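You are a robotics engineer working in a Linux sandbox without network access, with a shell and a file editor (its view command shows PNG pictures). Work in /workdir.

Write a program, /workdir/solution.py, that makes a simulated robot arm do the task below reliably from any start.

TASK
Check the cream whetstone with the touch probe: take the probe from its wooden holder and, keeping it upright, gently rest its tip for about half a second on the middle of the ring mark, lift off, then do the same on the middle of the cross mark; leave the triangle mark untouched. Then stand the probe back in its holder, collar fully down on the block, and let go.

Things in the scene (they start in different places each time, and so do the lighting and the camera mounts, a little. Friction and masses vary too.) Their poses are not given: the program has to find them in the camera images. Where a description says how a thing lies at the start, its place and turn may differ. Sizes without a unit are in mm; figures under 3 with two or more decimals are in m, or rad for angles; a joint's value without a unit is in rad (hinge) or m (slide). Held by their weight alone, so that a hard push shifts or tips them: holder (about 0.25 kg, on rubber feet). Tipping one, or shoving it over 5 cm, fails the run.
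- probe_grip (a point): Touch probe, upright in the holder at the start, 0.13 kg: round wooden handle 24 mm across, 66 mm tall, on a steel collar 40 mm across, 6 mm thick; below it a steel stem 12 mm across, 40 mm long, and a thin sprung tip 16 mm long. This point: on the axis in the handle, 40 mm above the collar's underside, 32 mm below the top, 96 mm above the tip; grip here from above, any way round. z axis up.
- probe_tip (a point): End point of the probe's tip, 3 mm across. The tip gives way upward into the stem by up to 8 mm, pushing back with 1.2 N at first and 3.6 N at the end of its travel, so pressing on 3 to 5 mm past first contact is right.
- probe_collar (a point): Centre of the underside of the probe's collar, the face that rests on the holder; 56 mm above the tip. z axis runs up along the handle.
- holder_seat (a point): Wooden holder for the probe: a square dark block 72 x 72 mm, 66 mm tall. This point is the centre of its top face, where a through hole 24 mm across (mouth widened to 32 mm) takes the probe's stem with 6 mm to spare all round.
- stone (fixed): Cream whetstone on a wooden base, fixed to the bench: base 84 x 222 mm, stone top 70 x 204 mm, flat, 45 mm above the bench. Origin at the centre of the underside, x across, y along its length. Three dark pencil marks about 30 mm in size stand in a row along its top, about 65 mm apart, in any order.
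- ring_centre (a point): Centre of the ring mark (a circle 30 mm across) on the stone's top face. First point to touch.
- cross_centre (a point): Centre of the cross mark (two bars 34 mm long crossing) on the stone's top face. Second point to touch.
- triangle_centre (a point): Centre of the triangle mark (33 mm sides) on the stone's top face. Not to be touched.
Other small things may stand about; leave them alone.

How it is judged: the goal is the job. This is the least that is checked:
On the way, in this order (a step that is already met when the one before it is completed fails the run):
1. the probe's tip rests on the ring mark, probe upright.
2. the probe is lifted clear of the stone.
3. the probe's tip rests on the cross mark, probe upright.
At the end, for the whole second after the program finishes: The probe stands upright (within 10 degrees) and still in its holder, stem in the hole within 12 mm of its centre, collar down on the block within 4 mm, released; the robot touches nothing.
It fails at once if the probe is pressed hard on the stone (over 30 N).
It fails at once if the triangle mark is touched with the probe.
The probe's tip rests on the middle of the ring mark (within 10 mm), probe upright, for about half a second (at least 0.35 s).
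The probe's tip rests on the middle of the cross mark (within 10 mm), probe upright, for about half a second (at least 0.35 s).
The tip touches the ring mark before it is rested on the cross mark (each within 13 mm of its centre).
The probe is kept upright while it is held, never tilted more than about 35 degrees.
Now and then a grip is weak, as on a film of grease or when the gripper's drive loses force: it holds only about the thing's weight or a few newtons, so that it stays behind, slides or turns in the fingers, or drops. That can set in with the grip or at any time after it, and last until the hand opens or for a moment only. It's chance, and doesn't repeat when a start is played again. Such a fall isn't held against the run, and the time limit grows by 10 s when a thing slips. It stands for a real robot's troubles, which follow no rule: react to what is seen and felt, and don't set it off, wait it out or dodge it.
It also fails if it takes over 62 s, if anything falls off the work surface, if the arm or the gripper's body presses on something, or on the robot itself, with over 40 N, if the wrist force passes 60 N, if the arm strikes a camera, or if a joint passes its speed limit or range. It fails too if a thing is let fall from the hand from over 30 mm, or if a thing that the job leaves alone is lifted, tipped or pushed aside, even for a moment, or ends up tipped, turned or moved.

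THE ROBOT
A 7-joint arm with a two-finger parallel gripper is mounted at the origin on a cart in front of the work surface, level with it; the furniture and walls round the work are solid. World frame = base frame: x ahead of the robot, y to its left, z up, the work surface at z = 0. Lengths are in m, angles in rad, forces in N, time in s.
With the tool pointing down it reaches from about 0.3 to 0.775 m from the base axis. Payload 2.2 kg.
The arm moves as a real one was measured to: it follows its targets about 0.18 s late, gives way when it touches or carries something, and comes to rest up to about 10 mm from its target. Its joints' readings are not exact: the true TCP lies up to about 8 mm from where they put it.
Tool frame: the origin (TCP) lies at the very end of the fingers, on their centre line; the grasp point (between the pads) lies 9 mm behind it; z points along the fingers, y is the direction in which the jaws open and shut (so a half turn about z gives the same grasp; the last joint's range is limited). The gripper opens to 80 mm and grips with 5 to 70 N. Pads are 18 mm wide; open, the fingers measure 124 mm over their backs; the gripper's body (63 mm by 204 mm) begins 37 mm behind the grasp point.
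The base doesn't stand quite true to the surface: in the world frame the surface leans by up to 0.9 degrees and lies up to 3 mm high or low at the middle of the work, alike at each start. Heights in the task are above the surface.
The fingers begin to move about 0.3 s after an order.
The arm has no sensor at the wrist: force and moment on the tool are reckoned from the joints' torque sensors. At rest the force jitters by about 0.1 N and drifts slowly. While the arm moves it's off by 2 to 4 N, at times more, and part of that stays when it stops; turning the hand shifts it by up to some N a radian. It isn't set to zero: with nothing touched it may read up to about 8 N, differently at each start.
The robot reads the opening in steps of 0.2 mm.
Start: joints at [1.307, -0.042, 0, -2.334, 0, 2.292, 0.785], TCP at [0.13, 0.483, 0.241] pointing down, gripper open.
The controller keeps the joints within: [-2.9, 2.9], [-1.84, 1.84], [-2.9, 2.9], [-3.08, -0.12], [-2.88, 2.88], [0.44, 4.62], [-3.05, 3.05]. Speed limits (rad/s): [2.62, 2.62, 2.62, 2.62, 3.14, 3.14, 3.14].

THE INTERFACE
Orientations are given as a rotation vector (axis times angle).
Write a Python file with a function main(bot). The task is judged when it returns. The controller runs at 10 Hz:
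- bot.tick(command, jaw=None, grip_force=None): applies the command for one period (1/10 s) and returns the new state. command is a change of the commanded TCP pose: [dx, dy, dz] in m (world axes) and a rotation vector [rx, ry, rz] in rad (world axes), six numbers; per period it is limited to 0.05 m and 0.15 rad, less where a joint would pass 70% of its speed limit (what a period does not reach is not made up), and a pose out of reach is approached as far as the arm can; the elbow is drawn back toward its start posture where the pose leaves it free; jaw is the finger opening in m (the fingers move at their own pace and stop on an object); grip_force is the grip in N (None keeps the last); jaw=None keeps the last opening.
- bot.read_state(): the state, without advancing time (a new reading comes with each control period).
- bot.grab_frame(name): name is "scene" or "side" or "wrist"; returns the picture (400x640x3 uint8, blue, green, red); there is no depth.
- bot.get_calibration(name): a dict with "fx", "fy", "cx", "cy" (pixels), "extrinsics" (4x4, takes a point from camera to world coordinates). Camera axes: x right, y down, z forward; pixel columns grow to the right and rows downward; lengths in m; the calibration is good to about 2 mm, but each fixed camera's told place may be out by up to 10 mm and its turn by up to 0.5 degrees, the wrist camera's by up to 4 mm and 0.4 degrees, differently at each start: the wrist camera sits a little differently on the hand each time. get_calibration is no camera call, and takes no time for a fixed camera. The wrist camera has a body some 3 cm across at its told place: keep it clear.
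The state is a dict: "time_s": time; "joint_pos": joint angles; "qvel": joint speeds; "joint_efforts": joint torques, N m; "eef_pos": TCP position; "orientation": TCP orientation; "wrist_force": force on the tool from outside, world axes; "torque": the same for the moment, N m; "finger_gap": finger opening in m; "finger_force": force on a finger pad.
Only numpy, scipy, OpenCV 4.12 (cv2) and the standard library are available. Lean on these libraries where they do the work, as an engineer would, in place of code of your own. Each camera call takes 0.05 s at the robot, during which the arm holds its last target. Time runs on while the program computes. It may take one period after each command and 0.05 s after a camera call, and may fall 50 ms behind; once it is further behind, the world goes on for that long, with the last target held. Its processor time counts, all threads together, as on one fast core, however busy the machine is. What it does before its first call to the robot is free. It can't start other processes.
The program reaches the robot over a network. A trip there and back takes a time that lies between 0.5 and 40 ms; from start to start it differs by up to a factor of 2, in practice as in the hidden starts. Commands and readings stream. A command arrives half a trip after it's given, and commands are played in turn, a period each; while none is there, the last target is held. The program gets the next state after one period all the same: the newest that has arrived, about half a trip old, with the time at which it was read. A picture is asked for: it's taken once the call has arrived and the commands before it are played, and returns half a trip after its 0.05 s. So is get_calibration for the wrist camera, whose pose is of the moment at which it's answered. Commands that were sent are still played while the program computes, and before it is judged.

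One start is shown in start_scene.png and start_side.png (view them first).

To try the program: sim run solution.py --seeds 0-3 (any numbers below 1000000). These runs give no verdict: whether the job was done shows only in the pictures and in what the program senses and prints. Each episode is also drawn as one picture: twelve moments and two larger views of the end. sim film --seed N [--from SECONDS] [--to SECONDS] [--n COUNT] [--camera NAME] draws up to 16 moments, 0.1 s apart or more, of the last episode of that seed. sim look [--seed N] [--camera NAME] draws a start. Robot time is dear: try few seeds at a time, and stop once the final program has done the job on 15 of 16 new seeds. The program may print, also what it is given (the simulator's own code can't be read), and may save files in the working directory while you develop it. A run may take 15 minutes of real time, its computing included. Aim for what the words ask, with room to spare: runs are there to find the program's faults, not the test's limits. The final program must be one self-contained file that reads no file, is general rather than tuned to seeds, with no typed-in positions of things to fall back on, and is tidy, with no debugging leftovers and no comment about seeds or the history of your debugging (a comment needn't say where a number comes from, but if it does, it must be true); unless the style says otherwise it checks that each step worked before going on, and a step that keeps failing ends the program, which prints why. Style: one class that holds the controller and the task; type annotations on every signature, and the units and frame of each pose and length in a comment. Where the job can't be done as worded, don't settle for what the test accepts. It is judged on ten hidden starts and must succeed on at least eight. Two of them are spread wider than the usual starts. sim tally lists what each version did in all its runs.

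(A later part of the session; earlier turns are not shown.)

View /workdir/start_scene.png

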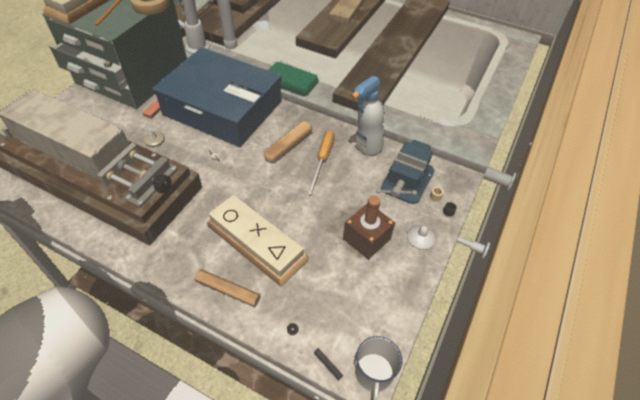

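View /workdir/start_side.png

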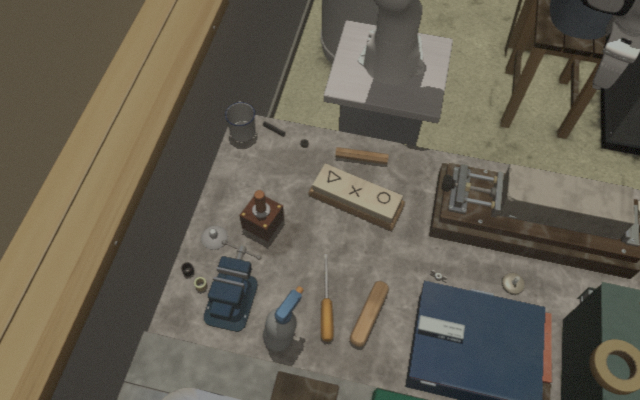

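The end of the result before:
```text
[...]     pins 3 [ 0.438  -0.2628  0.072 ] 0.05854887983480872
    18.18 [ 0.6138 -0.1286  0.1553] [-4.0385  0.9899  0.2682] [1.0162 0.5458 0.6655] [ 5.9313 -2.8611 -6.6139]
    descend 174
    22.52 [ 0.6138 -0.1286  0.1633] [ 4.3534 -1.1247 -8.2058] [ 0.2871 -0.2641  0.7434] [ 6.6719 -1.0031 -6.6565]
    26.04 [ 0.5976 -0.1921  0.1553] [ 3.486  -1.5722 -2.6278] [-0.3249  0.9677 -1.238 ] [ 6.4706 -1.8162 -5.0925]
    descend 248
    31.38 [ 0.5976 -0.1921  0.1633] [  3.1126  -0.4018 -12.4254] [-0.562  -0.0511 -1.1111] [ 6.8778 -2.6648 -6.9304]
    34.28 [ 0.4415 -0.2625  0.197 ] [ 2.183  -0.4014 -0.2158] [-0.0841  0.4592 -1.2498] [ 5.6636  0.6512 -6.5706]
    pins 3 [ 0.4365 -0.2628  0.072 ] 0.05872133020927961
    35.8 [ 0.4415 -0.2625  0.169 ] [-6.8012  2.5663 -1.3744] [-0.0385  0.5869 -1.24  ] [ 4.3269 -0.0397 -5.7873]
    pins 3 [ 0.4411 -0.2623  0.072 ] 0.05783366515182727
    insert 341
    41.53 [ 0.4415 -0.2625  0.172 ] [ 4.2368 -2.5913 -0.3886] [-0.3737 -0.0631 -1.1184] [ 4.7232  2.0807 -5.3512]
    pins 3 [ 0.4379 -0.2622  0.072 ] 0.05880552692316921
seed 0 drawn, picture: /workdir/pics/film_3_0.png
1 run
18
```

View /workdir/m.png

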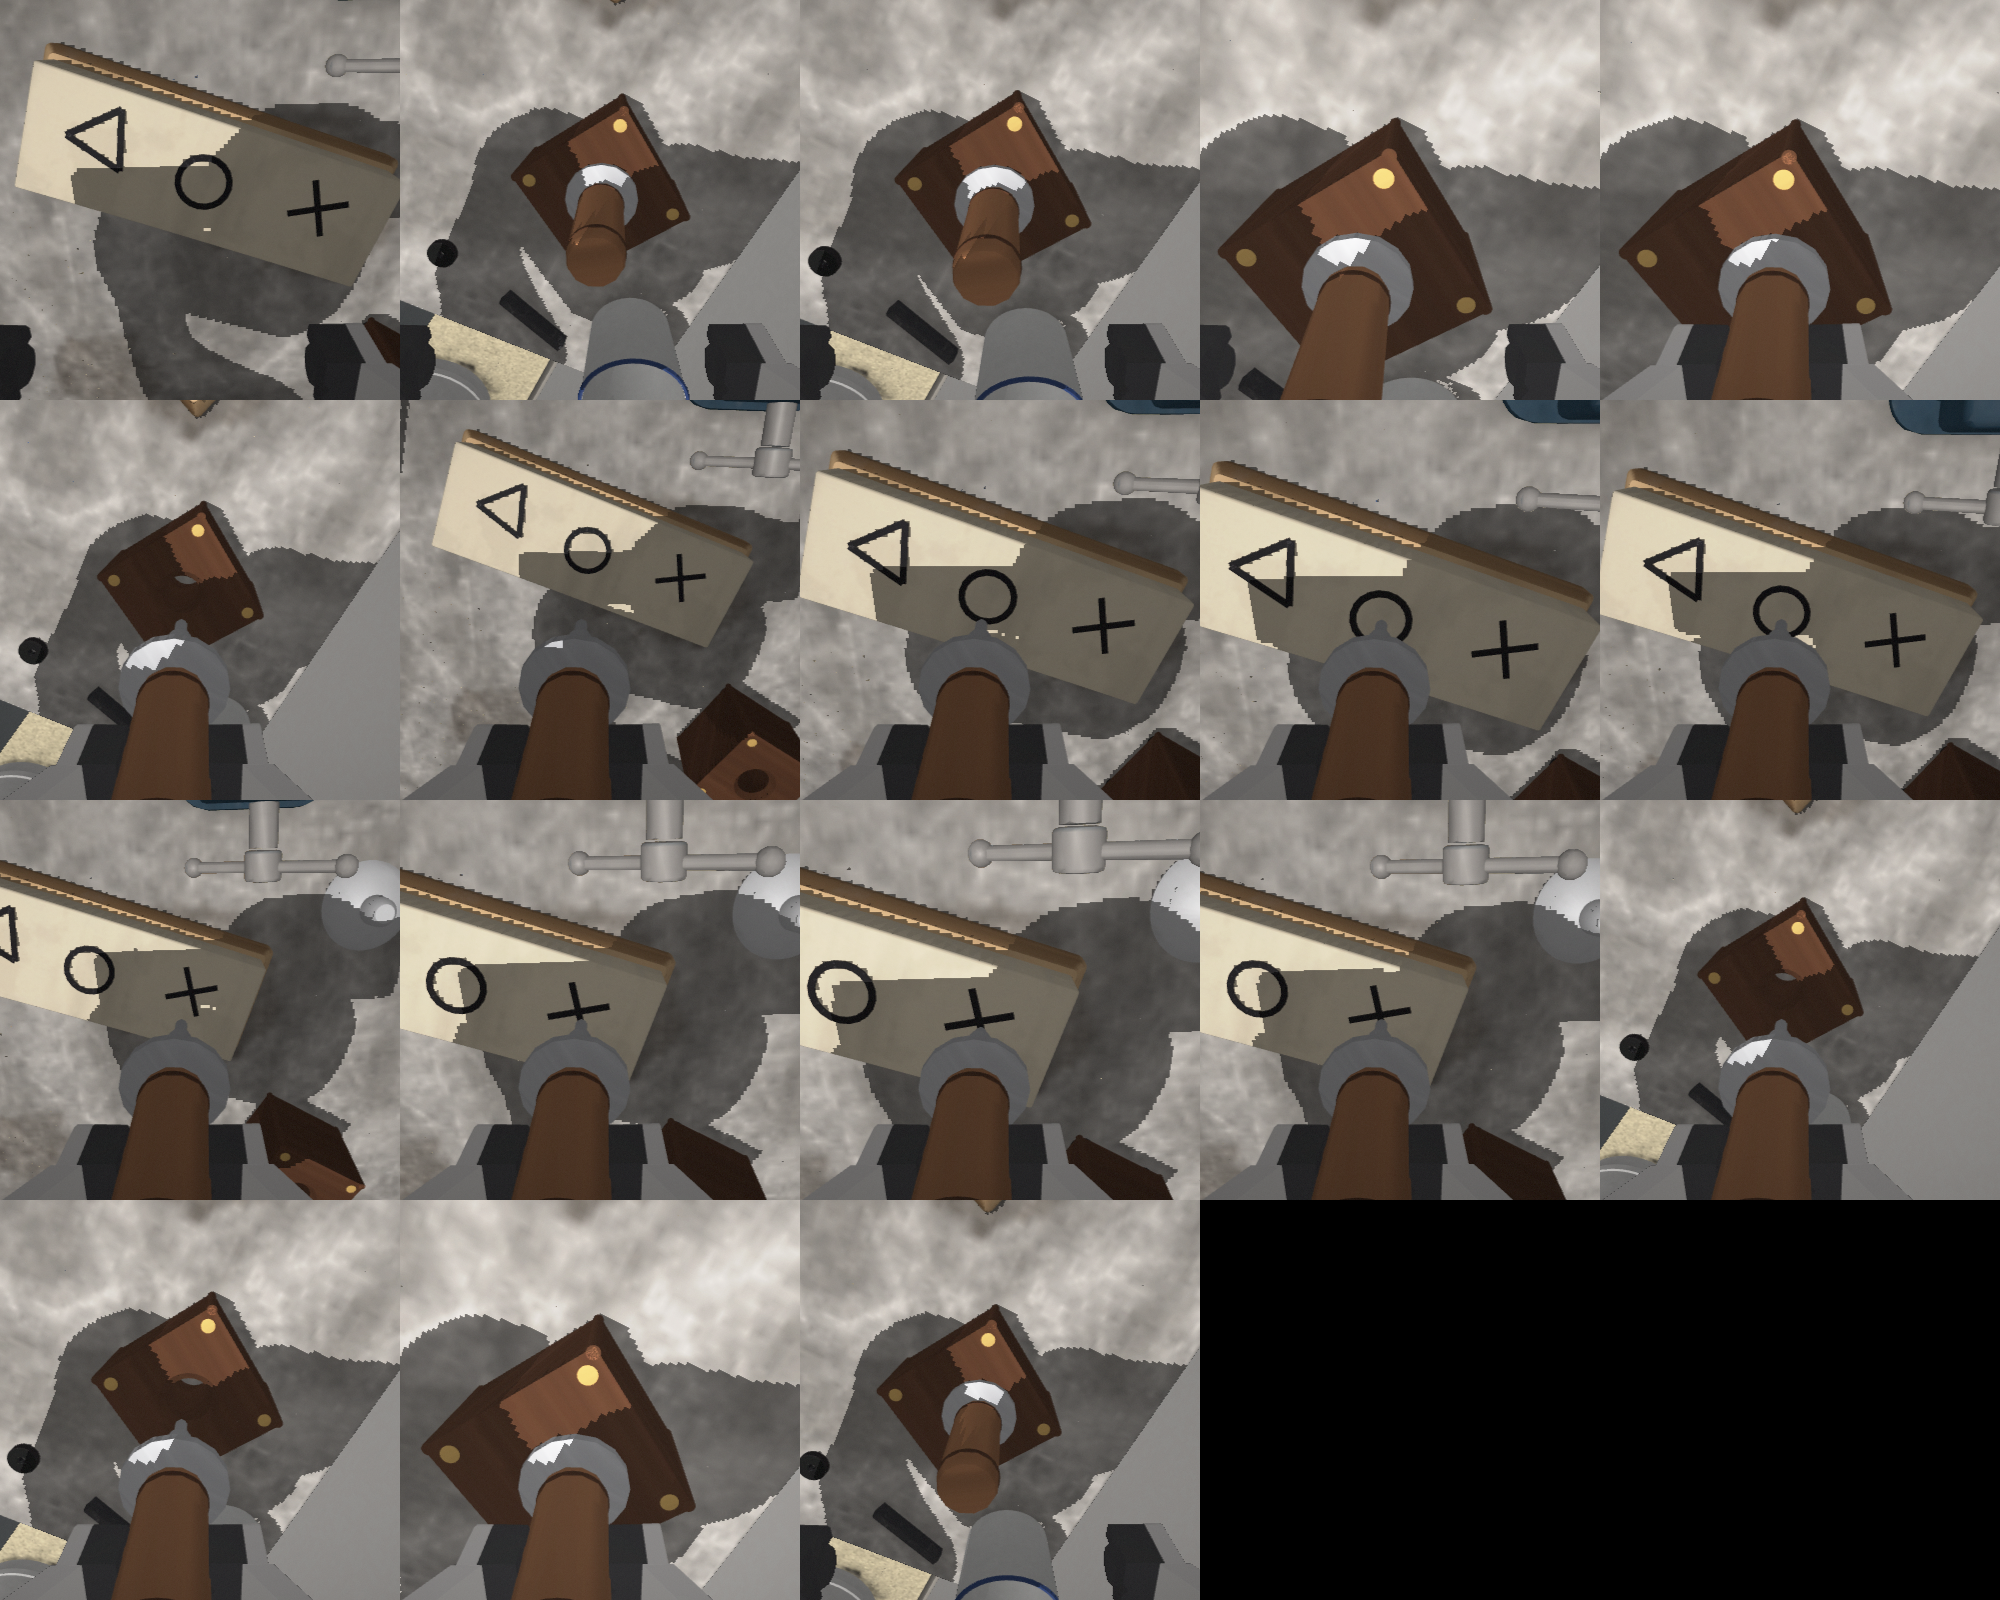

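```bash
cd /workdir; python3 -c "import matplotlib" ; python3 -c "
import numpy as np,pickle
np.set_printoptions(precision=1,suppress=True,linewidth=170,floatmode='fixed')
L,F=pickle.load(open('d/p2.pkl','rb'))
for a,b in((95,122),(156,215),(245,296),(322,372)):
  print()
  for i in range(a,b):
    p,c,s=L[i];print(i,round(s['time_s'],1),'ref',p*1e3,'bias',(c-p)*1e3,'err',(s['eef_pos']-p)*1e3,'F',s['wrist_force'],round(s['finger_gap']*1e3,1),round(s['finger_force'],1))
"
```

```bash
cd /workdir; python3 -c "
import cv2,numpy as np,pickle
L,F=pickle.load(open('d/p2.pkl','rb'))
I=[cv2.resize(cv2.convertScaleAbs(F[i][0][200:340,225:365],alpha=1.8),None,fx=4,fy=4,interpolation=cv2.INTER_NEAREST) for i in (4,5,7,8,11,12)]
cv2.imwrite('m.png',np.vstack([np.hstack(I[i:i+3]) for i in range(0,6,3)]))"
```

View /workdir/m.png

```text

95 9.9 ref [ 441.5 -262.5  103.0] bias [ 4.3 -5.7 -6.6] err [-1.8 -0.1 -4.0] F [ 5.5 -0.9 -3.5] 80.5 0.0
96 10.0 ref [ 441.5 -262.5  103.0] bias [ 4.8 -5.6 -5.4] err [-1.4 -0.4 -4.5] F [ 4.9 -1.0 -3.9] 80.5 0.0
97 10.1 ref [ 441.5 -262.5  103.0] bias [ 5.2 -5.5 -4.1] err [-0.7 -0.7 -4.0] F [ 5.1 -0.4 -3.6] 80.5 0.0
98 10.2 ref [ 441.5 -262.5  103.0] bias [ 5.4 -5.3 -2.9] err [ 0.3 -1.0 -3.4] F [ 5.0 -0.7 -4.0] 80.5 0.0
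99 10.3 ref [ 441.5 -262.5  103.0] bias [ 5.4 -5.0 -1.8] err [ 1.2 -1.1 -2.8] F [ 5.0 -0.7 -3.8] 80.5 0.0
100 10.4 ref [ 441.5 -262.5  103.0] bias [ 5.0 -4.7 -1.0] err [ 1.9 -1.2 -2.4] F [ 5.2 -0.7 -4.0] 80.5 0.0
101 10.5 ref [ 441.5 -262.5  103.0] bias [ 4.4 -4.4 -0.3] err [ 2.3 -1.1 -2.2] F [ 4.9 -0.6 -4.2] 80.5 0.0
102 10.6 ref [ 441.5 -262.5  103.0] bias [ 3.7 -4.0  0.4] err [ 2.4 -1.0 -2.2] F [ 4.9 -0.5 -4.1] 80.5 0.0
103 10.7 ref [ 441.5 -262.5  103.0] bias [ 3.0 -3.7  1.0] err [ 2.5 -1.0 -2.2] F [ 4.9 -0.7 -4.2] 80.5 0.0
104 10.8 ref [ 441.5 -262.5  103.0] bias [ 2.3 -3.4  1.7] err [ 2.4 -1.0 -2.2] F [ 5.0 -0.7 -4.0] 80.5 0.0
105 10.9 ref [ 441.5 -262.5  103.0] bias [ 1.5 -3.1  2.3] err [ 2.4 -1.1 -2.2] F [ 4.9 -0.4 -4.1] 80.5 0.0
106 11.1 ref [ 441.5 -262.5  103.0] bias [ 1.5 -3.1  2.3] err [ 2.3 -1.2 -2.2] F [ 4.8 -0.6 -4.0] 80.5 0.0
107 11.2 ref [ 441.5 -262.5  103.0] bias [ 1.5 -3.1  2.3] err [ 2.3 -1.2 -2.2] F [ 5.0 -0.5 -4.3] 80.5 0.0
108 11.3 ref [ 441.5 -262.5  103.0] bias [ 1.5 -3.1  2.3] err [ 2.3 -1.2 -2.2] F [ 4.9 -0.4 -4.4] 80.5 0.0
109 11.4 ref [ 441.5 -262.5  103.0] bias [ 1.5 -3.1  2.3] err [ 2.3 -1.1 -2.2] F [ 4.9 -0.6 -4.3] 77.1 0.0
110 11.5 ref [ 441.5 -262.5  103.0] bias [ 1.5 -3.1  2.3] err [ 2.4 -1.1 -2.2] F [ 4.9 -0.5 -4.3] 68.1 0.0
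111 11.6 ref [ 441.5 -262.5  103.0] bias [ 1.5 -3.1  2.3] err [ 2.4 -1.1 -2.2] F [ 4.7 -0.6 -4.1] 58.1 0.0
112 11.7 ref [ 441.5 -262.5  103.0] bias [ 1.5 -3.1  2.3] err [ 2.4 -1.0 -2.2] F [ 4.9 -0.5 -4.3] 48.3 0.0
113 11.8 ref [ 441.5 -262.5  103.0] bias [ 1.5 -3.1  2.3] err [ 2.4 -1.0 -2.2] F [ 4.9 -0.6 -4.3] 38.2 0.0
114 11.9 ref [ 441.5 -262.5  103.0] bias [ 1.5 -3.1  2.3] err [ 2.9 -0.5 -1.9] F [ 4.2  1.3 -2.8] 28.2 1.0
115 12.0 ref [ 441.5 -262.5  103.0] bias [ 1.5 -3.1  2.3] err [ 3.2 -0.1 -1.7] F [ 5.2 -0.5 -5.9] 23.2 39.9
116 12.1 ref [ 441.5 -262.5  103.0] bias [ 1.5 -3.1  2.3] err [ 3.0 -0.5 -1.7] F [ 5.6 -0.6 -5.6] 23.2 39.9
117 12.2 ref [ 441.5 -262.5  103.0] bias [ 1.5 -3.1  2.3] err [ 2.7 -0.9 -1.7] F [ 5.5 -0.3 -6.0] 23.2 39.9
118 12.3 ref [ 441.5 -262.5  103.0] bias [ 1.5 -3.1  2.3] err [ 2.6 -1.1 -1.7] F [ 5.4 -0.2 -5.8] 23.2 39.9
119 12.4 ref [ 441.5 -262.5  103.0] bias [ 1.5 -3.1  2.3] err [ 2.6 -1.0 -1.7] F [ 5.3  0.1 -5.7] 23.2 39.9
120 12.5 ref [ 441.5 -262.5  103.0] bias [ 1.5 -3.1  2.3] err [ 2.7 -1.0 -1.7] F [ 5.4 -0.2 -5.9] 23.2 39.9
121 12.8 ref [ 441.5 -262.5  104.9] bias [ 1.5 -3.1  2.3] err [ 2.7 -0.9 -3.6] F [ 5.5 -0.1 -5.6] 23.2 39.9

156 16.5 ref [ 613.8 -128.6  202.0] bias [-2.5 -2.8  8.6] err [-9.7  1.2  8.3] F [ 5.6 -1.6 -6.0] 23.2 39.9
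157 16.6 ref [ 613.8 -128.6  198.3] bias [-2.5 -2.8  8.6] err [-8.5  0.9 11.4] F [ 5.5 -1.7 -5.8] 23.2 39.9
158 16.7 ref [ 613.8 -128.6  192.9] bias [-2.5 -2.8  8.6] err [-8.4  0.5 15.7] F [ 5.3 -1.3 -5.9] 23.2 39.9
159 16.8 ref [ 613.8 -128.6  186.4] bias [-2.5 -2.8  8.6] err [-8.9  0.2 19.9] F [ 5.6 -1.5 -6.0] 23.2 39.9
160 16.9 ref [ 613.8 -128.6  179.3] bias [-2.5 -2.8  8.6] err [-9.8 -0.1 22.9] F [ 6.5 -1.9 -5.3] 23.2 39.9
161 17.0 ref [ 613.8 -128.6  172.2] bias [-2.5 -2.8  8.6] err [-10.0  -0.3  24.4] F [ 6.4 -2.3 -5.5] 23.2 39.9
162 17.1 ref [ 613.8 -128.6  165.7] bias [-2.5 -2.8  8.6] err [-9.4 -0.5 24.2] F [ 6.2 -1.7 -4.4] 23.2 39.9
163 17.2 ref [ 613.8 -128.6  160.3] bias [-2.5 -2.8  8.6] err [-8.6 -0.7 22.3] F [ 6.0 -1.8 -5.5] 23.2 39.9
164 17.3 ref [ 613.8 -128.6  156.7] bias [-2.5 -2.8  8.6] err [-7.9 -0.8 18.9] F [ 6.3 -2.2 -5.9] 23.2 39.9
165 17.4 ref [ 613.8 -128.6  155.3] bias [-2.5 -2.8  8.6] err [-7.3 -0.9 14.3] F [ 6.4 -2.9 -6.0] 23.2 39.9
166 17.5 ref [ 613.8 -128.6  155.3] bias [-2.5 -2.8  8.6] err [-7.0 -0.9 10.2] F [ 5.7 -3.7 -6.5] 23.2 39.9
167 17.6 ref [ 613.8 -128.6  155.3] bias [-2.5 -2.8  8.6] err [-6.8 -1.0  8.3] F [ 5.4 -3.7 -6.9] 23.2 39.9
168 17.7 ref [ 613.8 -128.6  155.3] bias [-0.4 -2.4  6.1] err [-6.8 -1.1  8.0] F [ 5.2 -3.6 -6.7] 23.2 39.9
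169 17.8 ref [ 613.8 -128.6  155.3] bias [ 1.6 -2.1  3.7] err [-6.6 -1.0  8.0] F [ 5.2 -3.6 -6.7] 23.2 39.9
170 17.9 ref [ 613.8 -128.6  155.3] bias [ 3.6 -1.8  1.3] err [-6.3 -0.7  7.3] F [ 5.1 -3.5 -6.8] 23.2 39.9
171 18.0 ref [ 613.8 -128.6  155.3] bias [ 5.5 -1.6 -0.9] err [-5.9 -0.1  5.4] F [ 5.5 -3.6 -6.3] 23.2 39.9
172 18.1 ref [ 613.8 -128.6  155.3] bias [ 7.2 -1.6 -2.5] err [-5.3  0.6  2.8] F [ 6.0 -3.0 -6.1] 23.2 39.9
173 18.2 ref [ 613.8 -128.6  155.3] bias [ 8.8 -1.8 -3.4] err [-4.0  1.0  0.3] F [ 5.9 -2.9 -6.6] 23.2 39.9
174 18.4 ref [ 613.8 -128.6  154.5] bias [ 9.6 -2.0 -3.4] err [-0.8  0.9 -2.3] F [ 5.9 -3.5 -6.6] 23.2 39.9
175 18.5 ref [ 613.8 -128.6  153.7] bias [ 9.8 -2.1 -2.8] err [ 0.1  0.6 -1.9] F [ 5.6 -3.6 -6.1] 23.2 39.9
176 18.6 ref [ 613.8 -128.6  152.8] bias [ 9.8 -2.3 -2.2] err [ 0.8  0.3 -1.3] F [ 5.6 -3.4 -6.0] 23.2 39.9
177 18.7 ref [ 613.8 -128.6  152.0] bias [ 9.6 -2.3 -1.7] err [ 1.1  0.0 -0.7] F [ 5.7 -3.3 -6.3] 23.2 39.9
178 18.8 ref [ 613.8 -128.6  151.2] bias [ 9.4 -2.3 -1.4] err [ 1.2 -0.2 -0.1] F [ 5.5 -3.1 -6.5] 23.2 39.9
179 18.9 ref [ 613.8 -128.6  150.4] bias [ 9.2 -2.3 -1.1] err [ 1.1 -0.3  0.4] F [ 5.8 -3.3 -6.5] 23.2 39.9
180 19.0 ref [ 613.8 -128.6  149.5] bias [ 8.9 -2.2 -1.0] err [ 1.0 -0.3  0.9] F [ 5.8 -3.6 -6.3] 23.2 39.9
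181 19.1 ref [ 613.8 -128.6  148.7] bias [ 8.7 -2.2 -1.0] err [ 1.0 -0.4  1.3] F [ 6.3 -3.3 -6.2] 23.2 39.9
182 19.2 ref [ 613.8 -128.6  147.9] bias [ 8.5 -2.1 -1.0] err [ 1.1 -0.4  1.5] F [ 6.2 -3.2 -6.2] 23.2 39.9
183 19.3 ref [ 613.8 -128.6  147.1] bias [ 8.3 -2.0 -1.1] err [ 1.1 -0.4  1.6] F [ 6.0 -3.1 -6.3] 23.2 39.9
184 19.4 ref [ 613.8 -128.6  146.2] bias [ 8.1 -1.9 -1.2] err [ 1.2 -0.4  1.6] F [ 5.8 -3.4 -6.4] 23.2 39.9
185 19.5 ref [ 613.8 -128.6  145.4] bias [ 7.9 -1.8 -1.3] err [ 1.2 -0.5  1.5] F [ 6.1 -3.0 -6.3] 23.2 39.9
186 19.6 ref [ 613.8 -128.6  144.6] bias [ 7.6 -1.7 -1.4] err [ 1.3 -0.5  1.4] F [ 6.6 -2.7 -6.1] 23.2 39.9
187 19.7 ref [ 613.8 -128.6  143.7] bias [ 7.4 -1.6 -1.5] err [ 1.3 -0.5  1.3] F [ 6.5 -2.7 -5.9] 23.2 39.9
188 19.8 ref [ 613.8 -128.6  142.9] bias [ 7.1 -1.6 -1.5] err [ 1.4 -0.4  1.3] F [ 6.6 -2.4 -5.6] 23.2 39.9
189 19.9 ref [ 613.8 -128.6  142.1] bias [ 6.8 -1.5 -1.6] err [ 1.4 -0.5  1.3] F [ 6.4 -2.5 -5.8] 23.2 39.9
190 20.0 ref [ 613.8 -128.6  141.3] bias [ 6.6 -1.4 -1.6] err [ 1.5 -0.5  1.3] F [ 6.5 -2.4 -5.5] 23.2 39.9
191 20.1 ref [ 613.8 -128.6  140.4] bias [ 6.3 -1.3 -1.6] err [ 1.5 -0.5  1.3] F [ 6.4 -2.2 -5.4] 23.2 39.9
192 20.2 ref [ 613.8 -128.6  139.6] bias [ 6.0 -1.2 -1.7] err [ 1.5 -0.5  1.3] F [ 6.6 -2.2 -5.4] 23.2 39.9
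193 20.3 ref [ 613.8 -128.6  138.8] bias [ 5.7 -1.1 -1.7] err [ 1.6 -0.5  1.3] F [ 6.4 -2.3 -5.4] 23.2 39.9
194 20.4 ref [ 613.8 -128.6  138.0] bias [ 5.3 -1.0 -1.8] err [ 1.6 -0.5  1.3] F [ 6.4 -2.6 -5.5] 23.2 39.9
195 20.5 ref [ 613.8 -128.6  137.1] bias [ 5.0 -0.9 -1.8] err [ 1.7 -0.5  1.3] F [ 7.0 -2.5 -5.8] 23.2 39.9
196 20.6 ref [ 613.8 -128.6  136.3] bias [ 4.7 -0.8 -1.9] err [ 1.7 -0.5  1.3] F [ 7.1 -2.5 -5.6] 23.2 39.9
197 20.7 ref [ 613.8 -128.6  136.3] bias [ 4.7 -0.8 -1.9] err [ 1.9 -0.5  1.0] F [ 6.9 -2.2 -4.6] 23.2 39.9
198 20.8 ref [ 613.8 -128.6  136.3] bias [ 4.7 -0.8 -1.9] err [ 2.0 -0.4  1.0] F [ 6.9 -2.3 -4.4] 23.2 39.9
199 20.9 ref [ 613.8 -128.6  136.3] bias [ 4.7 -0.8 -1.9] err [ 2.0 -0.4  1.0] F [ 6.8 -2.3 -4.4] 23.2 39.9
200 21.0 ref [ 613.8 -128.6  136.3] bias [ 4.7 -0.8 -1.9] err [ 2.0 -0.4  1.0] F [ 6.7 -2.3 -4.4] 23.2 39.9
201 21.1 ref [ 613.8 -128.6  136.3] bias [ 4.7 -0.8 -1.9] err [ 2.0 -0.4  1.0] F [ 6.6 -2.2 -4.3] 23.2 39.9
202 21.2 ref [ 613.8 -128.6  136.3] bias [ 4.7 -0.8 -1.9] err [ 2.0 -0.4  1.0] F [ 6.7 -2.1 -4.4] 23.2 39.9
203 21.3 ref [ 613.8 -128.6  136.3] bias [ 4.7 -0.8 -1.9] err [ 2.0 -0.4  1.0] F [ 6.7 -2.0 -4.4] 23.2 39.9
204 21.4 ref [ 613.8 -128.6  136.3] bias [ 4.7 -0.8 -1.9] err [ 2.0 -0.4  1.0] F [ 6.8 -2.1 -4.3] 23.2 39.9
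205 21.6 ref [ 613.8 -128.6  137.5] bias [ 4.7 -0.8 -1.9] err [ 2.0 -0.4 -0.2] F [ 6.7 -2.1 -4.4] 23.2 39.9
206 21.7 ref [ 613.8 -128.6  140.5] bias [ 4.7 -0.8 -1.9] err [ 2.0 -0.4 -3.2] F [ 7.0 -2.1 -4.4] 23.2 39.9
207 21.8 ref [ 613.8 -128.6  144.9] bias [ 4.7 -0.8 -1.9] err [ 2.0 -0.4 -7.6] F [ 6.8 -2.0 -4.4] 23.2 39.9
208 21.9 ref [ 613.8 -128.6  149.8] bias [ 4.7 -0.8 -1.9] err [  2.0  -0.4 -12.4] F [ 6.6 -2.1 -4.5] 23.2 39.9
209 22.0 ref [ 613.8 -128.6  154.8] bias [ 4.7 -0.8 -1.9] err [  2.3  -0.5 -16.5] F [ 6.9 -2.1 -6.4] 23.2 39.9
210 22.1 ref [ 613.8 -128.6  159.1] bias [ 4.7 -0.8 -1.9] err [  2.9  -0.8 -18.5] F [ 6.7 -2.1 -7.0] 23.2 39.9
211 22.2 ref [ 613.8 -128.6  162.2] bias [ 4.7 -0.8 -1.9] err [  4.0  -1.1 -17.6] F [ 6.7 -1.8 -7.2] 23.2 39.9
212 22.3 ref [ 613.8 -128.6  163.3] bias [ 4.7 -0.8 -1.9] err [  4.4  -1.2 -14.3] F [ 6.5 -1.6 -6.9] 23.2 39.9
213 22.4 ref [ 613.8 -128.6  163.3] bias [ 4.7 -0.8 -1.9] err [  4.4  -1.2 -10.5] F [ 6.6 -1.2 -6.8] 23.2 39.9
214 22.5 ref [ 613.8 -128.6  163.3] bias [ 4.7 -0.8 -1.9] err [ 4.4 -1.1 -8.2] F [ 6.7 -1.0 -6.7] 23.2 39.9

245 25.8 ref [ 597.6 -192.1  155.3] bias [-1.3 -1.8  0.1] err [ 4.6 -0.3 -1.8] F [ 6.1 -1.8 -5.8] 23.2 39.9
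246 25.9 ref [ 597.6 -192.1  155.3] bias [-2.6 -1.8  0.7] err [ 4.1 -1.0 -2.1] F [ 6.4 -2.0 -5.8] 23.2 39.9
247 26.0 ref [ 597.6 -192.1  155.3] bias [-3.9 -1.4  1.3] err [ 3.5 -1.6 -2.6] F [ 6.5 -1.8 -5.1] 23.2 39.9
248 26.3 ref [ 597.6 -192.1  154.5] bias [-4.6 -1.1  1.8] err [ 2.3 -1.8 -2.7] F [ 6.5 -2.2 -5.6] 23.2 39.9
249 26.4 ref [ 597.6 -192.1  153.7] bias [-5.0 -0.8  2.5] err [ 1.9 -1.7 -1.9] F [ 6.5 -2.4 -5.7] 23.2 39.9
250 26.5 ref [ 597.6 -192.1  152.9] bias [-5.4 -0.4  3.1] err [ 1.4 -1.6 -1.1] F [ 6.4 -2.5 -5.6] 23.2 39.9
251 26.6 ref [ 597.6 -192.1  152.0] bias [-5.7 -0.1  3.6] err [ 0.9 -1.4 -0.4] F [ 6.4 -2.3 -5.8] 23.2 39.9
252 26.7 ref [ 597.6 -192.1  151.2] bias [-5.9  0.2  3.8] err [ 0.4 -1.2  0.2] F [ 6.3 -2.6 -5.7] 23.2 39.9
253 26.8 ref [ 597.6 -192.1  150.4] bias [-5.9  0.4  4.0] err [ 0.0 -1.1  0.7] F [ 6.4 -3.0 -6.0] 23.2 39.9
254 26.9 ref [ 597.6 -192.1  149.6] bias [-6.0  0.6  4.1] err [-0.3 -1.0  1.1] F [ 6.2 -3.2 -5.9] 23.2 39.9
255 27.0 ref [ 597.6 -192.1  148.8] bias [-5.9  0.8  4.1] err [-0.6 -0.9  1.3] F [ 6.1 -3.0 -5.8] 23.2 39.9
256 27.1 ref [ 597.6 -192.1  147.9] bias [-5.8  1.0  4.0] err [-0.9 -0.8  1.7] F [ 6.4 -3.0 -6.1] 23.2 39.9
257 27.2 ref [ 597.6 -192.1  147.1] bias [-5.6  1.2  3.9] err [-1.2 -0.7  2.0] F [ 6.5 -3.0 -6.0] 23.2 39.9
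258 27.3 ref [ 597.6 -192.1  146.3] bias [-5.3  1.3  3.7] err [-1.4 -0.5  2.4] F [ 6.6 -2.8 -6.0] 23.2 39.9
259 27.4 ref [ 597.6 -192.1  145.5] bias [-5.1  1.4  3.5] err [-1.6 -0.3  2.8] F [ 6.6 -3.0 -6.1] 23.2 39.9
260 27.5 ref [ 597.6 -192.1  144.7] bias [-4.7  1.5  3.1] err [-1.7 -0.0  3.2] F [ 6.5 -3.0 -5.9] 23.2 39.9
261 27.6 ref [ 597.6 -192.1  143.9] bias [-4.4  1.5  2.7] err [-1.9  0.3  3.6] F [ 6.6 -3.0 -5.8] 23.2 39.9
262 27.7 ref [ 597.6 -192.1  143.0] bias [-4.0  1.4  2.2] err [-2.1  0.5  4.0] F [ 6.5 -2.7 -5.8] 23.2 39.9
263 27.8 ref [ 597.6 -192.1  142.2] bias [-3.6  1.3  1.6] err [-2.3  0.7  4.3] F [ 6.4 -2.8 -5.9] 23.2 39.9
264 27.9 ref [ 597.6 -192.1  141.4] bias [-3.1  1.2  1.0] err [-2.5  0.8  4.7] F [ 6.2 -2.9 -5.8] 23.2 39.9
265 28.0 ref [ 597.6 -192.1  140.6] bias [-2.6  1.0  0.2] err [-2.6  0.9  5.0] F [ 5.9 -2.9 -5.8] 23.2 39.9
266 28.1 ref [ 597.6 -192.1  139.8] bias [-2.1  0.9 -0.6] err [-2.6  1.0  5.0] F [ 6.2 -2.7 -5.5] 23.2 39.9
267 28.2 ref [ 597.6 -192.1  138.9] bias [-1.6  0.7 -1.3] err [-2.5  1.0  4.4] F [ 5.9 -2.5 -5.6] 23.2 39.9
268 28.3 ref [ 597.6 -192.1  138.1] bias [-1.1  0.5 -2.0] err [-2.4  0.9  3.5] F [ 5.6 -2.3 -5.9] 23.2 39.9
269 28.4 ref [ 597.6 -192.1  137.3] bias [-0.6  0.3 -2.5] err [-2.4  0.9  2.4] F [ 6.1 -2.4 -5.4] 23.2 39.9
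270 28.5 ref [ 597.6 -192.1  136.5] bias [-0.1  0.1 -2.8] err [-2.3  0.9  1.5] F [ 6.1 -2.1 -5.9] 23.2 39.9
271 28.6 ref [ 597.6 -192.1  135.7] bias [ 0.3 -0.1 -2.9] err [-2.2  0.9  1.1] F [ 6.1 -2.5 -4.3] 23.2 39.9
272 28.7 ref [ 597.6 -192.1  134.9] bias [ 0.8 -0.2 -2.9] err [-2.0  0.9  1.8] F [ 6.2 -2.4 -4.1] 23.2 39.9
273 28.8 ref [ 597.6 -192.1  134.0] bias [ 1.2 -0.4 -3.0] err [-2.0  0.9  2.6] F [ 6.1 -2.1 -4.0] 23.2 39.9
274 28.9 ref [ 597.6 -192.1  133.2] bias [ 1.6 -0.6 -3.3] err [-2.0  0.9  3.1] F [ 6.0 -1.9 -4.0] 23.2 39.9
275 29.0 ref [ 597.6 -192.1  132.4] bias [ 2.0 -0.8 -3.7] err [-1.9  0.9  3.3] F [ 5.9 -2.2 -3.8] 23.2 39.9
276 29.1 ref [ 597.6 -192.1  131.6] bias [ 2.3 -1.0 -4.2] err [-1.9  0.9  3.2] F [ 5.8 -2.0 -3.5] 23.2 39.9
277 29.2 ref [ 597.6 -192.1  130.8] bias [ 2.7 -1.1 -4.6] err [-1.8  0.9  3.1] F [ 5.9 -2.6 -3.1] 23.2 39.9
278 29.3 ref [ 597.6 -192.1  129.9] bias [ 3.1 -1.3 -5.0] err [-1.8  1.0  3.0] F [ 5.7 -2.2 -3.2] 23.2 40.0
279 29.4 ref [ 597.6 -192.1  129.1] bias [ 3.4 -1.5 -5.4] err [-1.7  1.0  3.0] F [ 5.7 -2.3 -2.8] 23.2 40.0
280 29.5 ref [ 597.6 -192.1  128.3] bias [ 3.8 -1.7 -5.8] err [-1.7  1.0  3.0] F [ 5.5 -2.1 -2.8] 23.2 40.0
281 29.6 ref [ 597.6 -192.1  128.3] bias [ 3.8 -1.7 -5.8] err [-1.6  1.0  2.2] F [ 5.2 -2.0 -2.5] 23.2 40.0
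282 29.7 ref [ 597.6 -192.1  128.3] bias [ 3.8 -1.7 -5.8] err [-1.6  1.0  1.5] F [ 5.5 -2.2 -2.7] 23.2 40.0
283 29.8 ref [ 597.6 -192.1  128.3] bias [ 3.8 -1.7 -5.8] err [-1.6  1.0  1.3] F [ 5.5 -1.9 -2.5] 23.2 40.0
284 29.9 ref [ 597.6 -192.1  128.3] bias [ 3.8 -1.7 -5.8] err [-1.6  1.0  1.3] F [ 5.6 -1.9 -2.4] 23.2 40.0
285 30.0 ref [ 597.6 -192.1  128.3] bias [ 3.8 -1.7 -5.8] err [-1.6  1.0  1.3] F [ 5.5 -1.9 -2.5] 23.2 40.0
286 30.1 ref [ 597.6 -192.1  128.3] bias [ 3.8 -1.7 -5.8] err [-1.6  1.0  1.3] F [ 5.5 -1.9 -2.4] 23.2 40.0
287 30.2 ref [ 597.6 -192.1  128.3] bias [ 3.8 -1.7 -5.8] err [-1.6  1.0  1.3] F [ 5.5 -2.0 -2.5] 23.2 40.0
288 30.3 ref [ 597.6 -192.1  128.3] bias [ 3.8 -1.7 -5.8] err [-1.6  1.0  1.3] F [ 5.4 -1.8 -2.5] 23.2 40.0
289 30.5 ref [ 597.6 -192.1  129.8] bias [ 3.8 -1.7 -5.8] err [-1.6  1.0 -0.2] F [ 5.4 -2.0 -2.6] 23.2 40.0
290 30.6 ref [ 597.6 -192.1  133.8] bias [ 3.8 -1.7 -5.8] err [-1.6  1.0 -4.1] F [ 5.4 -2.1 -2.5] 23.2 40.0
291 30.7 ref [ 597.6 -192.1  139.4] bias [ 3.8 -1.7 -5.8] err [-1.6  1.0 -9.7] F [ 5.4 -2.0 -2.6] 23.2 40.0
292 30.8 ref [ 597.6 -192.1  145.8] bias [ 3.8 -1.7 -5.8] err [ -0.9   0.8 -15.5] F [ 5.2 -2.1 -3.1] 23.2 39.9
293 30.9 ref [ 597.6 -192.1  152.2] bias [ 3.8 -1.7 -5.8] err [  0.5   0.4 -19.7] F [ 5.3 -2.5 -3.7] 23.2 39.9
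294 31.0 ref [ 597.6 -192.1  157.8] bias [ 3.8 -1.7 -5.8] err [  2.0  -0.1 -21.4] F [ 5.3 -2.7 -5.2] 23.2 39.9
295 31.1 ref [ 597.6 -192.1  161.8] bias [ 3.8 -1.7 -5.8] err [  2.8  -0.3 -21.1] F [ 5.9 -2.9 -6.9] 23.2 39.9

322 33.9 ref [ 441.5 -262.5  197.0] bias [-2.5  0.1  0.0] err [ 9.3 -2.4 -9.4] F [ 5.9  0.6 -6.8] 23.2 39.9
323 34.0 ref [ 441.5 -262.5  197.0] bias [-5.3  0.8  2.9] err [ 8.1 -1.7 -8.2] F [ 5.9  0.4 -7.1] 23.2 39.9
324 34.1 ref [ 441.5 -262.5  197.0] bias [-7.7  1.3  5.3] err [ 6.4 -1.1 -5.9] F [ 6.0  0.8 -7.1] 23.2 39.9
325 34.2 ref [ 441.5 -262.5  197.0] bias [-9.7  1.7  7.1] err [ 4.3 -0.7 -3.0] F [ 5.7  1.0 -6.7] 23.2 39.9
326 34.3 ref [ 441.5 -262.5  197.0] bias [-11.0   1.9   8.0] err [ 2.2 -0.4 -0.2] F [ 5.7  0.7 -6.6] 23.2 39.9
327 34.5 ref [ 441.5 -262.5  195.0] bias [-11.0   1.9   8.0] err [-1.5  0.3  5.4] F [ 6.1  0.0 -6.1] 23.2 39.9
328 34.6 ref [ 441.5 -262.5  189.8] bias [-11.0   1.9   8.0] err [-2.4  0.6 10.6] F [ 6.3  0.2 -5.9] 23.2 39.9
329 34.7 ref [ 441.5 -262.5  183.0] bias [-11.0   1.9   8.0] err [-3.7  1.3 16.1] F [ 6.2  0.4 -5.0] 23.2 39.9
330 34.8 ref [ 441.5 -262.5  176.3] bias [-11.0   1.9   8.0] err [-5.7  2.5 20.5] F [ 6.2  0.0 -5.0] 23.2 39.9
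331 34.9 ref [ 441.5 -262.5  171.1] bias [-11.0   1.9   8.0] err [-7.5  3.4 22.3] F [ 5.8 -0.1 -4.9] 23.2 39.9
332 35.0 ref [ 441.5 -262.5  169.0] bias [-11.0   1.9   8.0] err [-8.6  4.0 19.5] F [ 6.0  0.7 -5.5] 23.2 39.9
333 35.1 ref [ 441.5 -262.5  169.0] bias [-11.0   1.9   8.0] err [-9.3  4.3 14.3] F [ 6.3  0.7 -5.8] 23.2 39.9
334 35.2 ref [ 441.5 -262.5  169.0] bias [-11.0   1.9   8.0] err [-9.4  4.2 10.6] F [ 5.5  0.7 -6.4] 23.2 39.9
335 35.3 ref [ 441.5 -262.5  169.0] bias [-8.1  0.6  4.8] err [-9.4  4.1  9.1] F [ 5.4  0.6 -6.1] 23.2 39.9
336 35.4 ref [ 441.5 -262.5  169.0] bias [-5.3 -0.6  2.1] err [-9.1  3.9  8.6] F [ 5.5  0.3 -5.9] 23.2 39.9
337 35.5 ref [ 441.5 -262.5  169.0] bias [-2.6 -1.8 -0.5] err [-8.6  3.5  7.4] F [ 5.4  0.2 -5.6] 23.2 39.9
338 35.6 ref [ 441.5 -262.5  169.0] bias [-0.0 -2.8 -2.7] err [-8.1  3.2  4.9] F [ 5.0 -0.0 -5.7] 23.2 39.9
339 35.7 ref [ 441.5 -262.5  169.0] bias [ 2.4 -3.8 -4.2] err [-7.6  2.9  1.7] F [ 5.0  0.2 -5.7] 23.2 39.9
340 35.8 ref [ 441.5 -262.5  169.0] bias [ 4.7 -4.7 -4.7] err [-6.8  2.6 -1.4] F [ 4.3 -0.0 -5.8] 23.2 39.9
341 36.0 ref [ 441.5 -262.5  167.8] bias [ 5.4 -4.9 -4.6] err [-3.1  1.1 -3.1] F [ 4.2 -0.1 -4.9] 23.2 39.9
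342 36.1 ref [ 441.5 -262.5  164.5] bias [ 5.7 -5.0 -4.2] err [-2.0  0.6 -0.2] F [ 4.4  0.1 -4.7] 23.2 39.9
343 36.2 ref [ 441.5 -262.5  159.5] bias [ 5.9 -5.1 -3.8] err [-1.4  0.3  4.1] F [ 4.8  0.3 -4.5] 23.2 39.9
344 36.3 ref [ 441.5 -262.5  153.2] bias [ 6.0 -5.1 -3.6] err [-1.0  0.2  8.5] F [ 4.7  0.6 -4.7] 23.2 39.9
345 36.4 ref [ 441.5 -262.5  146.1] bias [ 6.1 -5.1 -3.6] err [-0.6  0.0 11.9] F [ 4.4  0.4 -4.9] 23.2 39.9
346 36.5 ref [ 441.5 -262.5  138.5] bias [ 6.2 -5.2 -3.9] err [-0.1 -0.2 14.0] F [ 4.7  0.6 -5.0] 23.2 39.9
347 36.6 ref [ 441.5 -262.5  131.0] bias [ 6.2 -5.1 -4.4] err [ 0.4 -0.4 14.6] F [ 4.3  0.9 -4.6] 23.2 39.9
348 36.7 ref [ 441.5 -262.5  123.8] bias [ 6.1 -5.1 -4.9] err [ 0.7 -0.5 13.8] F [ 4.0  0.8 -4.9] 23.2 39.9
349 36.8 ref [ 441.5 -262.5  117.6] bias [ 6.1 -5.0 -5.3] err [ 1.0 -0.6 11.9] F [ 5.1  0.4 -4.6] 23.2 39.9
350 36.9 ref [ 441.5 -262.5  112.5] bias [ 6.0 -5.0 -5.6] err [ 1.0 -0.7  8.9] F [ 5.9  0.9 -4.9] 23.2 39.9
351 37.0 ref [ 441.5 -262.5  109.2] bias [ 5.9 -4.9 -5.8] err [ 1.0 -0.6  5.1] F [ 5.5  1.0 -5.8] 23.2 39.9
352 37.1 ref [ 441.5 -262.5  108.0] bias [ 5.8 -4.9 -5.9] err [ 0.9 -0.5  0.6] F [ 5.7  0.7 -5.4] 23.2 39.9
353 37.2 ref [ 441.5 -262.5  107.1] bias [ 5.7 -4.8 -5.7] err [ 0.8 -0.4 -2.5] F [ 5.6 -0.2 -5.0] 23.2 39.9
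354 37.3 ref [ 441.5 -262.5  106.2] bias [ 5.6 -4.8 -5.3] err [ 0.8 -0.4 -3.6] F [ 5.4 -0.5 -5.0] 23.2 39.9
355 37.4 ref [ 441.5 -262.5  105.3] bias [ 5.5 -4.7 -4.9] err [ 0.8 -0.4 -3.3] F [ 5.6 -0.4 -4.8] 23.2 39.9
356 37.5 ref [ 441.5 -262.5  104.4] bias [ 5.4 -4.7 -4.4] err [ 0.9 -0.5 -2.4] F [ 5.7 -0.5 -4.7] 23.2 39.9
357 37.6 ref [ 441.5 -262.5  103.5] bias [ 5.3 -4.6 -4.0] err [ 1.0 -0.5 -1.5] F [ 5.8 -0.6 -4.8] 23.2 39.9
358 37.7 ref [ 441.5 -262.5  102.6] bias [ 5.2 -4.6 -3.8] err [ 1.0 -0.5 -0.7] F [ 5.6 -0.6 -4.8] 23.2 39.9
359 37.8 ref [ 441.5 -262.5  101.7] bias [ 5.1 -4.5 -3.6] err [ 1.0 -0.5 -0.2] F [ 5.7 -0.6 -4.6] 23.2 39.9
360 37.9 ref [ 441.5 -262.5  100.8] bias [ 5.0 -4.5 -3.4] err [ 1.0 -0.6  0.4] F [ 4.7  0.0 -2.8] 23.2 39.9
361 38.0 ref [ 441.5 -262.5   99.9] bias [ 4.9 -4.4 -3.4] err [ 1.1 -0.5  1.3] F [ 4.7 -0.2 -2.8] 23.2 39.9
362 38.1 ref [ 441.5 -262.5   99.0] bias [ 4.8 -4.4 -3.4] err [ 1.1 -0.5  2.2] F [ 4.6 -0.1 -2.9] 23.2 39.9
363 38.2 ref [ 441.5 -262.5   99.0] bias [ 4.8 -4.4 -3.4] err [ 1.1 -0.6  2.2] F [ 4.8 -0.3 -2.3] 23.2 39.9
364 38.3 ref [ 441.5 -262.5   99.0] bias [ 4.8 -4.4 -3.4] err [ 1.1 -0.6  2.2] F [ 4.8  0.0 -2.3] 23.2 39.9
365 38.4 ref [ 441.5 -262.5   99.0] bias [ 4.8 -4.4 -3.4] err [ 1.2 -0.6  2.2] F [ 4.9 -0.1 -2.2] 23.2 39.9
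366 38.5 ref [ 441.5 -262.5   99.0] bias [ 4.8 -4.4 -3.4] err [ 1.2 -0.6  2.2] F [ 4.8 -0.1 -2.3] 23.2 39.9
367 38.6 ref [ 441.5 -262.5   99.0] bias [ 4.8 -4.4 -3.4] err [ 1.2 -0.6  2.2] F [ 4.8 -0.1 -2.2] 23.2 39.9
368 38.8 ref [ 441.5 -262.5   99.0] bias [ 4.8 -4.4 -3.4] err [ 1.2 -0.6  2.2] F [ 4.8 -0.1 -2.2] 23.2 39.9
369 38.9 ref [ 441.5 -262.5   99.0] bias [ 4.8 -4.4 -3.4] err [ 1.2 -0.6  2.2] F [ 4.8 -0.0 -2.4] 23.2 39.9
370 39.0 ref [ 441.5 -262.5   99.0] bias [ 4.8 -4.4 -3.4] err [ 1.2 -0.6  2.2] F [ 4.8 -0.1 -2.3] 23.2 39.9
371 39.1 ref [ 441.5 -262.5   99.0] bias [ 4.8 -4.4 -3.4] err [ 1.2 -0.7  2.1] F [ 5.6 -0.1 -3.6] 26.5 0.3
Traceback (most recent call last):
  File "<string>", line 1, in <module>
    import matplotlib
ModuleNotFoundError: No module named 'matplotlib'
```

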